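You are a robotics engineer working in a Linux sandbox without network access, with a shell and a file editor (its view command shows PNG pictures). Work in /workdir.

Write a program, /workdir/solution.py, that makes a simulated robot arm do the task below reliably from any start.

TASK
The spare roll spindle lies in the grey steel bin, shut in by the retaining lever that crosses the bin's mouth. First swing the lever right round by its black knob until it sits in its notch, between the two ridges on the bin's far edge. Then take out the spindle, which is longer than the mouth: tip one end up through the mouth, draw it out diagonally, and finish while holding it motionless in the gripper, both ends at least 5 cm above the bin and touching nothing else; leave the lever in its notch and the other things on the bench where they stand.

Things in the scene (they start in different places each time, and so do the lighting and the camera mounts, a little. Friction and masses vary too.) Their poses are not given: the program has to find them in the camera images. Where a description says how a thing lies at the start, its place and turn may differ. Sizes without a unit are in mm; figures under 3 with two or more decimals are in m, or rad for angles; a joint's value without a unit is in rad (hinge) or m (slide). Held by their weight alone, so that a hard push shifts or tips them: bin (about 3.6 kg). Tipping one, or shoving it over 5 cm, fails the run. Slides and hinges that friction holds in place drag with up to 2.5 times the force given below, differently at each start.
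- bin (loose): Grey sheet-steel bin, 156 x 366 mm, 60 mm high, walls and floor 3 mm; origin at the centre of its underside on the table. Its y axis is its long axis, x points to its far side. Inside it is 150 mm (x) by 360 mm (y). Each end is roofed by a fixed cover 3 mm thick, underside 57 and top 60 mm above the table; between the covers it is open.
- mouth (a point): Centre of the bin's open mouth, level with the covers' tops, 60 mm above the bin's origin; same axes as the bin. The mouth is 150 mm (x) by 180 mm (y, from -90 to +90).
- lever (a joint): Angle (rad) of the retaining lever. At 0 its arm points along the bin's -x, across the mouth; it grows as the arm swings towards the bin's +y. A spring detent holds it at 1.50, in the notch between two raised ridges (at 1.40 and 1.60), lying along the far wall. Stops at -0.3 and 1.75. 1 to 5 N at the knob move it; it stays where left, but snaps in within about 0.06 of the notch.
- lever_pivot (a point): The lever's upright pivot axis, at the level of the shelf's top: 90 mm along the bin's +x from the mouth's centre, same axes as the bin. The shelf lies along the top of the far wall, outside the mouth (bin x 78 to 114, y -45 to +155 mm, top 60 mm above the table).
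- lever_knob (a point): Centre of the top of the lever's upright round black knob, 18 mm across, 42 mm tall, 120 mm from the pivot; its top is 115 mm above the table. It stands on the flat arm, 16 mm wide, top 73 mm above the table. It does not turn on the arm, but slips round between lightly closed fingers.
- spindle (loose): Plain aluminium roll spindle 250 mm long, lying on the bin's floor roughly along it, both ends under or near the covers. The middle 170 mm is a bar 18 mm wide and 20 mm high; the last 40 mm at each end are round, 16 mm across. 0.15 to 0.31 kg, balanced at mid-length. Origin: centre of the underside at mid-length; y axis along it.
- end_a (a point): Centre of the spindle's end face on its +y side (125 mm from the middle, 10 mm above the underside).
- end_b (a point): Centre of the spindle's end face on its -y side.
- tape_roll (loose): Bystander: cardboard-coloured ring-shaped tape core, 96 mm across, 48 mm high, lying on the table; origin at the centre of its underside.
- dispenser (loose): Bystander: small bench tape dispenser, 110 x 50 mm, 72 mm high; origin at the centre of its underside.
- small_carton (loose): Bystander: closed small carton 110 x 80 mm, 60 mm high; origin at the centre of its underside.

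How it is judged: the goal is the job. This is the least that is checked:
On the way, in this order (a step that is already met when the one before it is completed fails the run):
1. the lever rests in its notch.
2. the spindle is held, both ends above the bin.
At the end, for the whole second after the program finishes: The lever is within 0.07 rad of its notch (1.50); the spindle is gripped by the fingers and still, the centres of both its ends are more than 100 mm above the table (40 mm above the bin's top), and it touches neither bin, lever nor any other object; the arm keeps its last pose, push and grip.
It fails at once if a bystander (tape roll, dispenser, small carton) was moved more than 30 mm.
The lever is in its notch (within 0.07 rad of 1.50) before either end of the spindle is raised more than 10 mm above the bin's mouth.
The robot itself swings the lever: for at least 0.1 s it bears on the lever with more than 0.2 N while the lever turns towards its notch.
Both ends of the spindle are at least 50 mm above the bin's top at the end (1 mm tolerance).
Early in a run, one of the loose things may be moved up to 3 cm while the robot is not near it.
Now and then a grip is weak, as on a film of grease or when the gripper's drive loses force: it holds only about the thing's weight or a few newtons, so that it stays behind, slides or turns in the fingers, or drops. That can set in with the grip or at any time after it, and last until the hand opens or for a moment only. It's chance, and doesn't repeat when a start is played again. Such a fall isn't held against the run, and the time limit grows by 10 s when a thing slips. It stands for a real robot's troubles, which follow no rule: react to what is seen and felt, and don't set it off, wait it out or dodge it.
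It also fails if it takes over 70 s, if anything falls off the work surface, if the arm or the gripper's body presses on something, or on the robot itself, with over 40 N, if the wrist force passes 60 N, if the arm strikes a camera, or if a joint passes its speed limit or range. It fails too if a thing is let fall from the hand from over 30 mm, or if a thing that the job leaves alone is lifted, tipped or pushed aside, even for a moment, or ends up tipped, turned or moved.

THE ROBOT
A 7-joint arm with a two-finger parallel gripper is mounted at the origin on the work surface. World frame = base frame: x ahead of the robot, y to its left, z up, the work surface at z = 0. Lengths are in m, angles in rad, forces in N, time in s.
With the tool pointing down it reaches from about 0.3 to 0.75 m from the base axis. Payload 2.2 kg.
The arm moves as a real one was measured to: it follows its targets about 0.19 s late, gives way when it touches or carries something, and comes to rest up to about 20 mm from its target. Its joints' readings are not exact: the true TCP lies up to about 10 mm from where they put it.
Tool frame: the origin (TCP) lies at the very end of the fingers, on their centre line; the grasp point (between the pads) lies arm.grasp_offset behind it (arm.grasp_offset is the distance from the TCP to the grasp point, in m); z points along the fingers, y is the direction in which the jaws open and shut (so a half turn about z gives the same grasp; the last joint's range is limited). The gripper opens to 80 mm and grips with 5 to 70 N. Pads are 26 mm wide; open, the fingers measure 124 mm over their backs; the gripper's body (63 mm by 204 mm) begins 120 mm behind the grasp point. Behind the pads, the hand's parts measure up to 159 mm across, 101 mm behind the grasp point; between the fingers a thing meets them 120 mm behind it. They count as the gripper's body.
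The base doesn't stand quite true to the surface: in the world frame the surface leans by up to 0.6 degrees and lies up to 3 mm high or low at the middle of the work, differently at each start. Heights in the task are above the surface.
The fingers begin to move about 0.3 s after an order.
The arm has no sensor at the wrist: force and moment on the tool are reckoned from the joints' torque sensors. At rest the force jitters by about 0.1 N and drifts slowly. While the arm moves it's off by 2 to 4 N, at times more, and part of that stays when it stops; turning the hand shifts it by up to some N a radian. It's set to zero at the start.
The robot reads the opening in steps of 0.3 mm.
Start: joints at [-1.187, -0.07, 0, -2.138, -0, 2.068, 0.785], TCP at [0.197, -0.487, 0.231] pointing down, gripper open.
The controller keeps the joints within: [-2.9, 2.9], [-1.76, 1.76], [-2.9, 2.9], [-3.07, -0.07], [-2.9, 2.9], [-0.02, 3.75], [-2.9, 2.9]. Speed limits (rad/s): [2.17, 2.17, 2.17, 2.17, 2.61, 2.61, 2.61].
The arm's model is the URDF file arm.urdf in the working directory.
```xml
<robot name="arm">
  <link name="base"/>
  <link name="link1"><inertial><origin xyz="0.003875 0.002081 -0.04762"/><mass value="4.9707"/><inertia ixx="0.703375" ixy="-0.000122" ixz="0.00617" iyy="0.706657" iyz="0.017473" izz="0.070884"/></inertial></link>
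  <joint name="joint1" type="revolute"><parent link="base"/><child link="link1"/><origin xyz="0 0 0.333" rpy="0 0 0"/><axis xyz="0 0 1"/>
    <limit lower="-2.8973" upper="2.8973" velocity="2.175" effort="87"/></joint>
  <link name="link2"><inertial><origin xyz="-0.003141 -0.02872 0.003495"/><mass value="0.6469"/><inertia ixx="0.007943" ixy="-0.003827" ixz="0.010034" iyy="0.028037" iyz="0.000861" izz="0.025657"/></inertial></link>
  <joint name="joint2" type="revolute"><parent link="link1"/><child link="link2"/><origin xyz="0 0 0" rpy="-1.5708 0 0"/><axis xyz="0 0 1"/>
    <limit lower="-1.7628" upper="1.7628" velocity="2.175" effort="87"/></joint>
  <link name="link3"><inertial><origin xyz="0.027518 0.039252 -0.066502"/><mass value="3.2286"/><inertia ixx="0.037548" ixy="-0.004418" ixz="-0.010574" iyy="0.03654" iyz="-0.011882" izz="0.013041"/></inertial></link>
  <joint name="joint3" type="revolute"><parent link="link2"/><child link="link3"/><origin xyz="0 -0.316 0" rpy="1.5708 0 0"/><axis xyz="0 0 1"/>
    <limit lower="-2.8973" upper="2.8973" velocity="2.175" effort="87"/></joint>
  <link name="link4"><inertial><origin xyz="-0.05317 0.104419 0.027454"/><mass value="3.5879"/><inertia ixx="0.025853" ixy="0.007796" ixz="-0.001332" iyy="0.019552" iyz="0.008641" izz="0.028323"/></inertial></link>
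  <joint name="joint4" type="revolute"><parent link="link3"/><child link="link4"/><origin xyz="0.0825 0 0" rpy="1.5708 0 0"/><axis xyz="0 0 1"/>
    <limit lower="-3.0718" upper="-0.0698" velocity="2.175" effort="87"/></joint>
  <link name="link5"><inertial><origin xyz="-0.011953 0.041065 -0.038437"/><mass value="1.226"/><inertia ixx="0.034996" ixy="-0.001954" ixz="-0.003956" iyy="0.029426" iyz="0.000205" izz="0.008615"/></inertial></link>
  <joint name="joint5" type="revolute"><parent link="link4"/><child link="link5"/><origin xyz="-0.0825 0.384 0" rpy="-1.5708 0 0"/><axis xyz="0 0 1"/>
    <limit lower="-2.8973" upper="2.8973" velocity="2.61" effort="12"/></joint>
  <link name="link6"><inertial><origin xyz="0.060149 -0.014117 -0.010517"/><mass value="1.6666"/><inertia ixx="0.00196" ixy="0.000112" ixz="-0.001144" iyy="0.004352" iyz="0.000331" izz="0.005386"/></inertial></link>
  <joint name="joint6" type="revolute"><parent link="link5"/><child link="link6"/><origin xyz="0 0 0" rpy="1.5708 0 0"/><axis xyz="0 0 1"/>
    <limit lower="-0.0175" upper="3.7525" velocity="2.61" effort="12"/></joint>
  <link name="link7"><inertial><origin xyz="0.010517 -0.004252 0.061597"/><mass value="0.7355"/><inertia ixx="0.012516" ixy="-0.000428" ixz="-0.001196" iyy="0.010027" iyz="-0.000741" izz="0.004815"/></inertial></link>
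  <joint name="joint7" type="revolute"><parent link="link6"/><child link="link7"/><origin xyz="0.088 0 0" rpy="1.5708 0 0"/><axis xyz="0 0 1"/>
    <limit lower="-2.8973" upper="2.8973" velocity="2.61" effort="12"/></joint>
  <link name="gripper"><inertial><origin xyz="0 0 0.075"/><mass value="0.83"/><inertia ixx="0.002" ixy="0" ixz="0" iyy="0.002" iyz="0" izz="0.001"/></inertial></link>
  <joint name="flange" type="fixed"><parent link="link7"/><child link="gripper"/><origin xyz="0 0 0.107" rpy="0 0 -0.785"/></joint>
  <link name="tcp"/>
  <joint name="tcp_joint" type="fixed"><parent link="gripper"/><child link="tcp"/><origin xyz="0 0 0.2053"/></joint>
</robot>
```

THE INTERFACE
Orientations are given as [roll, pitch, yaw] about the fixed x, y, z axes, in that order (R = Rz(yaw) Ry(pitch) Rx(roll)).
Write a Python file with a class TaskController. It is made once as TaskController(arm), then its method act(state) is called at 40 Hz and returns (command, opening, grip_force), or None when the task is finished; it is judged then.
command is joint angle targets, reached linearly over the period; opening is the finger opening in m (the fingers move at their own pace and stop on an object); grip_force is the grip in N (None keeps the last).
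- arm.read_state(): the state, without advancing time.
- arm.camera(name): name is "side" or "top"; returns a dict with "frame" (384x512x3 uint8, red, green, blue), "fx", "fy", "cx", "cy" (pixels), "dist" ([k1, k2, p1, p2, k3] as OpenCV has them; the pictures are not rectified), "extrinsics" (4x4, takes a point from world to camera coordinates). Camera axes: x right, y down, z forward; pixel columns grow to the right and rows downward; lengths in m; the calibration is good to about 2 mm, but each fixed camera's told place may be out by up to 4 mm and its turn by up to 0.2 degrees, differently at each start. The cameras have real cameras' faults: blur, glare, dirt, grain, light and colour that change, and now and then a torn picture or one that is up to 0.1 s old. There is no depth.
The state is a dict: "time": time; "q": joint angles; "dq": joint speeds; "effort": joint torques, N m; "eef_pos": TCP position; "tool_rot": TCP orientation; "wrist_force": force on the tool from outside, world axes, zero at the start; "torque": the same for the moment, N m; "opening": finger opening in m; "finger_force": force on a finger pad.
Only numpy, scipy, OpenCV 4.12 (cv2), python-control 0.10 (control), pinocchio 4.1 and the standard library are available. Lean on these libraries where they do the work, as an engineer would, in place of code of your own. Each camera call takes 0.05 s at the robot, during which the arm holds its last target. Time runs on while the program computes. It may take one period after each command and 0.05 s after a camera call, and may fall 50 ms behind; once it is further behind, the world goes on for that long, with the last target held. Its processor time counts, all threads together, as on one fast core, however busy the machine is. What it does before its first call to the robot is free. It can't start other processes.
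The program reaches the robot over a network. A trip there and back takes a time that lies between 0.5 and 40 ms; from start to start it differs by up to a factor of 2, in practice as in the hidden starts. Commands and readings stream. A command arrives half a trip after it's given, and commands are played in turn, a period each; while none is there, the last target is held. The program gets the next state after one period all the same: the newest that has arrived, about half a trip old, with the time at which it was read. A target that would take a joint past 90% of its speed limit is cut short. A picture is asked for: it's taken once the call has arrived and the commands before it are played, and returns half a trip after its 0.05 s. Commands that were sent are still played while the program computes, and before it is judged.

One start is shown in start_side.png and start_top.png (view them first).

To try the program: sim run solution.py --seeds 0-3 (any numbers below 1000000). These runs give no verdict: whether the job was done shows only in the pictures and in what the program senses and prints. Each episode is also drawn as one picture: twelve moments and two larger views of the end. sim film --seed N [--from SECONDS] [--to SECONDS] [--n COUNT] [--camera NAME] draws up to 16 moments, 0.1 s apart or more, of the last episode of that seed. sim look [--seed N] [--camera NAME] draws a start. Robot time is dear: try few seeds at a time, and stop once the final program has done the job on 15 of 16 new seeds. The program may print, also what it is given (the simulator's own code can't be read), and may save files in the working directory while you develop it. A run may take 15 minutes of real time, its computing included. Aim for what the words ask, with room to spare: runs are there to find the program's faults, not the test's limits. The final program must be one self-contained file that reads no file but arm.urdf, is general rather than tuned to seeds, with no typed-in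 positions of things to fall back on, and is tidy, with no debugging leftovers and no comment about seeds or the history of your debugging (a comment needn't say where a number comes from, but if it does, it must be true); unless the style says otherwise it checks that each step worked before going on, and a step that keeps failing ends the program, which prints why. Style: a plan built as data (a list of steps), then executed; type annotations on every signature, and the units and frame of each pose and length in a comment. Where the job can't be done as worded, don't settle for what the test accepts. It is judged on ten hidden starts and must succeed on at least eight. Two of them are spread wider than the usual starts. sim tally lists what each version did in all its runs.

View /workdir/start_side.png

View /workdir/start_top.png

```bash
cd /workdir; ls -la; sim --help; sim run --help; sim look --help; sim film --help; nproc; python -V
```

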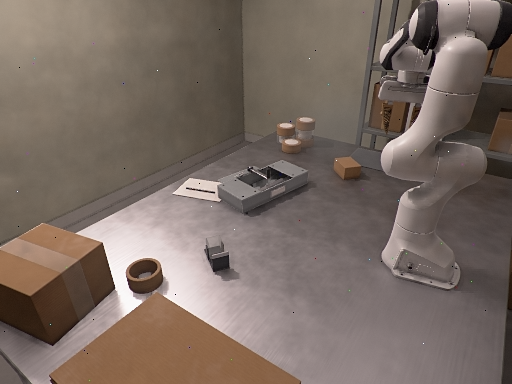

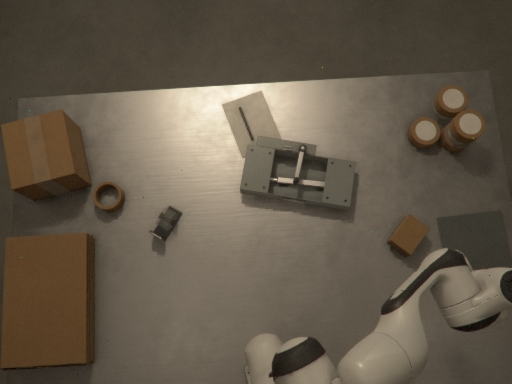

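```text
total 468
drwxr-xr-x  3 agent agent   4096 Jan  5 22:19 .
drwxr-xr-x 23 root  root    4096 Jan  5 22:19 ..
-rw-r--r--  1 agent agent   3568 Jan  1  1970 arm.urdf
drwxr-xr-x  2 agent agent   4096 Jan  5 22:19 pics
-rw-r--r--  1 agent agent 231121 Jan  1  1970 start_side.png
-rw-r--r--  1 agent agent 227419 Jan  1  1970 start_top.png
usage: sim [-h] {run,look,film,tally} ...

positional arguments:
  {run,look,film,tally}

options:
  -h, --help            show this help message and exit
usage: sim run [-h] [--seeds SEEDS] [--film] program

positional arguments:
  program

options:
  -h, --help     show this help message and exit
  --seeds SEEDS
  --film
usage: sim look [-h] [--seed SEED] [--camera CAMERA]

options:
  -h, --help       show this help message and exit
  --seed SEED
  --camera CAMERA
usage: sim film [-h] [--seed SEED] [--from START] [--to STOP] [--n N]
                [--camera CAMERA]

options:
  -h, --help       show this help message and exit
  --seed SEED
  --from START
  --to STOP
  --n N
  --camera CAMERA
4
Python 3.13.15
```

```bash
cd /workdir; mkdir -p data; cat > probe.py <<'E'
import pickle, glob, numpy as np
class TaskController:
    def __init__(s, arm):
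        s.arm=arm
    def act(s, st):
        d={'state':st,'top':[s.arm.camera('top') for _ in range(4)],'side':[s.arm.camera('side') for _ in range(4)]}
        n=len(glob.glob('/workdir/data/s*.pkl'))
        pickle.dump(d,open(f'/workdir/data/s{n}.pkl','wb'))
        print(n, s.arm.grasp_offset, [a for a in dir(s.arm) if a[0]!='_'])
        if n==0:
            print(st)
            for c in ('top','side'): print({k:v for k,v in d[c][0].items() if k!='frame'})
        return None
E
sim run probe.py --seeds 0; ls data pics; sim look --seed 1 --camera top
```

```text
seed 0: ran (1.71 s)
  peaks (forces smoothed over 0.04 s; joint_speed as a share of its limit): {'wrist_N': 0.06, 'joint_speed': 0.0}
  printed:
    0 0.0189 ['PlanningError', 'camera', 'grasp_offset', 'read_state']
    {'time': 0.0, 'q': array([-1.18701538e+00, -6.32896243e-02,  2.95430063e-05, -2.13723511e+00,
           -4.42308122e-05,  2.06803223e+00,  7.85029177e-01]), 'dq': array([-0.00188363, -0.00108636, -0.00142822, -0.00017498,  0.00085575,
            0.00271282,  0.00032891]), 'effort': array([-6.88172503e-02, -2.86735053e+01, -1.17042300e-01,  2.32139165e+01,
            5.68821022e-01,  2.53505857e+00, -9.28128321e-03]), 'eef_pos': array([ 0.19646421, -0.48652088,  0.22788625]), 'tool_rot': array([ 3.14155186,  0.00591325, -1.18699399]), 'wrist_force': array([0., 0., 0.]), 'torque': array([-0.00387353, -0.00250554, -0.0058264 ]), 'finger_force': 0.0, 'opening': 0.080388}
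    {'fx': 487.04, 'fy': 487.04, 'cx': 261.47333333333336, 'cy': 204.72666666666666, 'dist': array([-0.0193,  0.    ,  0.    ,  0.    ,  0.    ]), 'extrinsics': array([[-0.01903022, -0.99978969, -0.00764362,  0.01968649],
           [-0.97698838,  0.02021954, -0.21233201,  0.5317378 ],
           [ 0.21244191,  0.00342701, -0.97716769,  1.53490466],
           [ 0.        ,  0.        ,  0.        ,  1.        ]])}
    {'fx': 345.12, 'fy': 344.74666666666667, 'cx': 263.21733333333333, 'cy': 191.98, 'dist': array([-5.457e-02,  6.415e-02,  2.800e-04, -1.000e-05, -2.073e-02]), 'extrinsics': array([[-0.82139815, -0.57022273,  0.01229302,  0.43633571],
           [-0.2698097 ,  0.36948756, -0.88920283,  0.22089807],
           [ 0.50250154, -0.73370633, -0.45734802,  1.04403785],
           [ 0.        ,  0.        ,  0.        ,  1.        ]])}
1 run
data:
s0.pkl

pics:
picture: /workdir/pics/look_1.png
```

```bash
cd /workdir; sim run probe.py --seeds 1-11 | grep -v peaks; ls data pics; cat > view.py <<'E'
import pickle,cv2,numpy as np
D=[pickle.load(open(f'data/s{n}.pkl','rb')) for n in range(12)]
for c in ('top','side'):
    im=[d[c][0]['frame'][...,::-1] for d in D]
    cv2.imwrite(f'pics/all_{c}.png',np.vstack([np.hstack(im[i:i+4]) for i in (0,4,8)]))
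for d in D:
    print([np.round(np.linalg.inv(d[c][0]['extrinsics'])[:3,3],3) for c in ('top','side')])
E
python view.py
```

View /workdir/pics/all_top.png

View /workdir/pics/all_side.png

```text
seed 1: ran (1.71 s)
  printed:
    1 0.0189 ['PlanningError', 'camera', 'grasp_offset', 'read_state']
seed 2: ran (1.71 s)
  printed:
    4 0.0189 ['PlanningError', 'camera', 'grasp_offset', 'read_state']
seed 3: ran (1.71 s)
  printed:
    2 0.0189 ['PlanningError', 'camera', 'grasp_offset', 'read_state']
seed 4: ran (1.72 s)
  printed:
    3 0.0189 ['PlanningError', 'camera', 'grasp_offset', 'read_state']
seed 5: ran (1.71 s)
  printed:
    5 0.0189 ['PlanningError', 'camera', 'grasp_offset', 'read_state']
seed 6: ran (1.71 s)
  printed:
    6 0.0189 ['PlanningError', 'camera', 'grasp_offset', 'read_state']
seed 7: ran (1.72 s)
  printed:
    7 0.0189 ['PlanningError', 'camera', 'grasp_offset', 'read_state']
seed 8: ran (1.71 s)
  printed:
    8 0.0189 ['PlanningError', 'camera', 'grasp_offset', 'read_state']
seed 9: ran (1.72 s)
  printed:
    9 0.0189 ['PlanningError', 'camera', 'grasp_offset', 'read_state']
seed 10: ran (1.71 s)
  printed:
    10 0.0189 ['PlanningError', 'camera', 'grasp_offset', 'read_state']
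seed 11: ran (1.71 s)
  printed:
    11 0.0189 ['PlanningError', 'camera', 'grasp_offset', 'read_state']
11 run
data:
s0.pkl
s1.pkl
s10.pkl
s11.pkl
s2.pkl
s3.pkl
s4.pkl
s5.pkl
s6.pkl
s7.pkl
s8.pkl
s9.pkl

pics:
look_1.png
[array([0.194, 0.004, 1.613]), array([-0.107,  0.933,  0.669])]
[array([0.192, 0.023, 1.636]), array([-0.102,  0.952,  0.679])]
[array([0.185, 0.019, 1.632]), array([-0.134,  0.957,  0.654])]
[array([0.189, 0.013, 1.642]), array([-0.087,  0.926,  0.694])]
[array([0.185, 0.029, 1.635]), array([-0.113,  0.949,  0.701])]
[array([0.188, 0.021, 1.624]), array([-0.123,  0.942,  0.686])]
[array([0.227, 0.006, 1.63 ]), array([-0.101,  0.934,  0.681])]
[array([1.680e-01, 1.000e-03, 1.616e+00]), array([-0.128,  0.926,  0.686])]
[array([0.215, 0.034, 1.628]), array([-0.089,  0.94 ,  0.699])]
[array([0.198, 0.027, 1.638]), array([-0.089,  0.955,  0.684])]
[array([0.225, 0.008, 1.646]), array([-0.085,  0.951,  0.708])]
[array([0.179, 0.02 , 1.639]), array([-0.103,  0.937,  0.693])]
```

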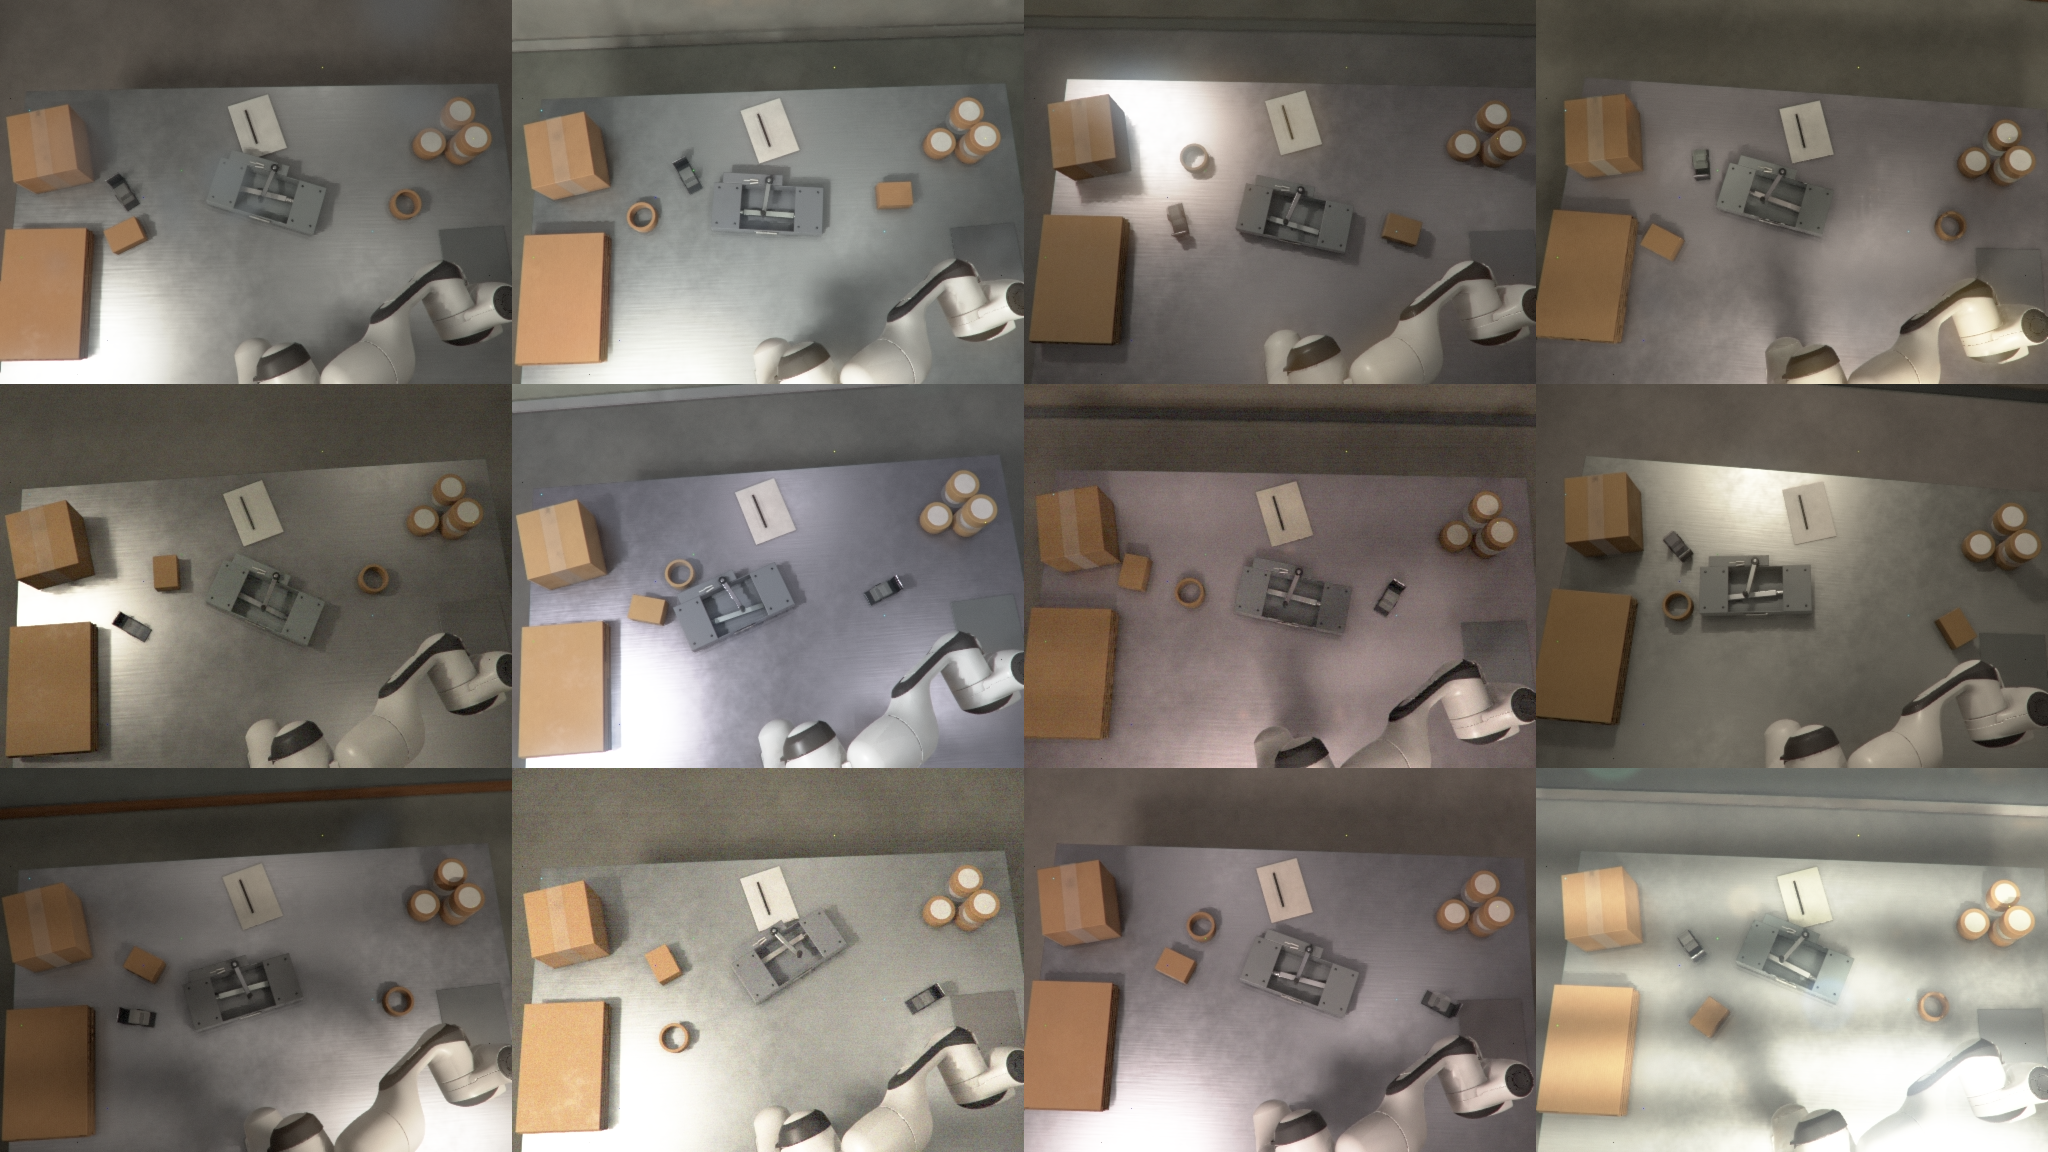

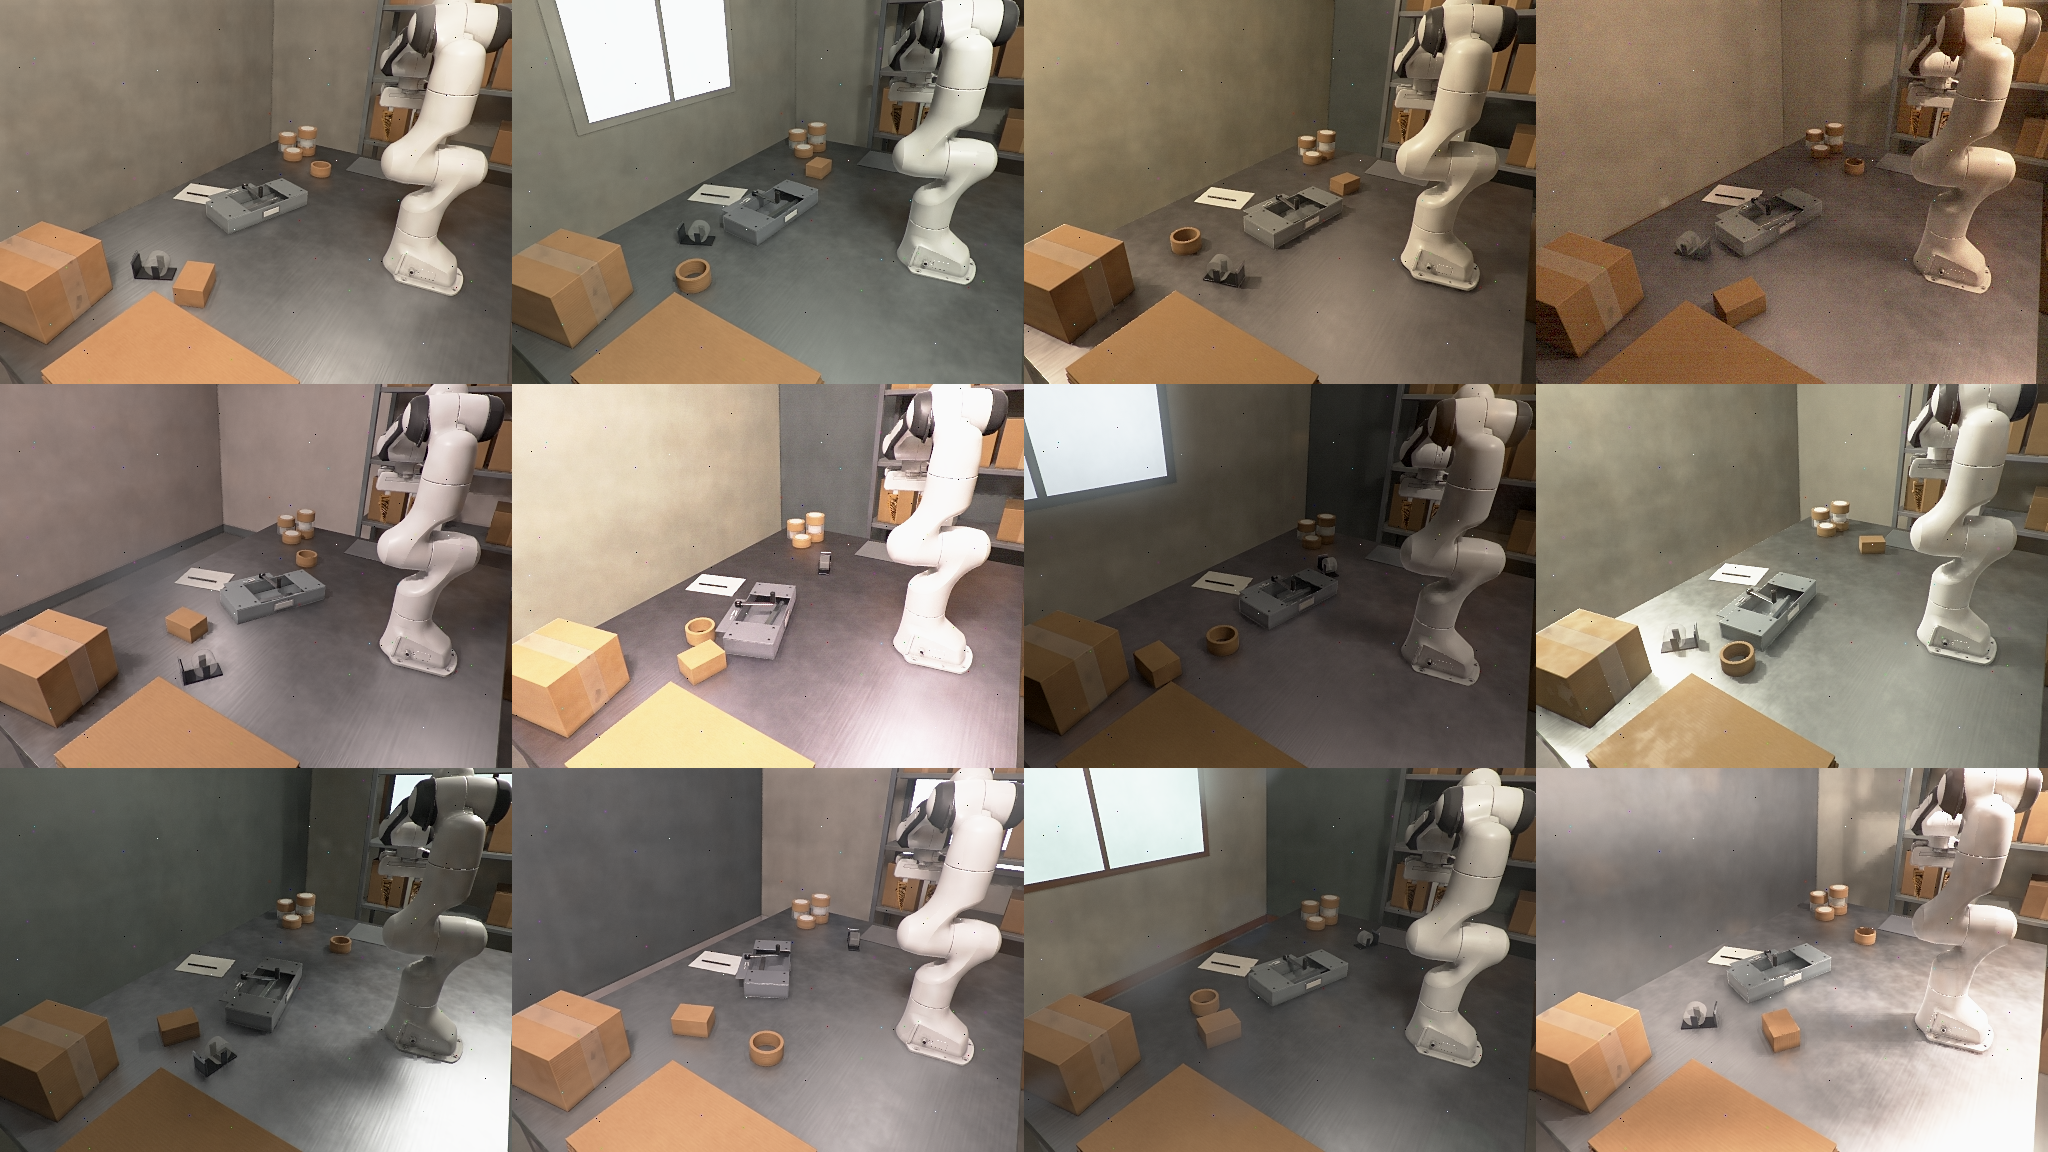

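```bash
cd /workdir; cat > view.py <<'E'
import pickle,cv2,numpy as np
D=[pickle.load(open(f'data/s{n}.pkl','rb')) for n in range(12)]
C=[(266,195),(257,205),(272,213),(240,197),(265,215),(224,222),(270,212),(220,203),(243,222),(278,185),(276,205),(258,192)]
S=[(256,205),(258,210),(270,215),(232,218),(272,210),(248,236),(264,212),(232,224),(264,226),(256,200),(274,208),(244,204)]
for c,CC in (('top',C),('side',S)):
    im=[cv2.resize(np.mean([f['frame'] for f in d[c]],0)[y-55:y+55,x-70:x+70,::-1].astype(np.uint8),None,fx=4.5,fy=4.5,interpolation=cv2.INTER_CUBIC) for d,(x,y) in zip(D,CC)]
    cv2.imwrite(f'pics/all_{c}.png',np.vstack([np.hstack(im[i:i+3]) for i in (0,3,6,9)]))
E
python view.py
```

View /workdir/pics/all_top.png

View /workdir/pics/all_side.png

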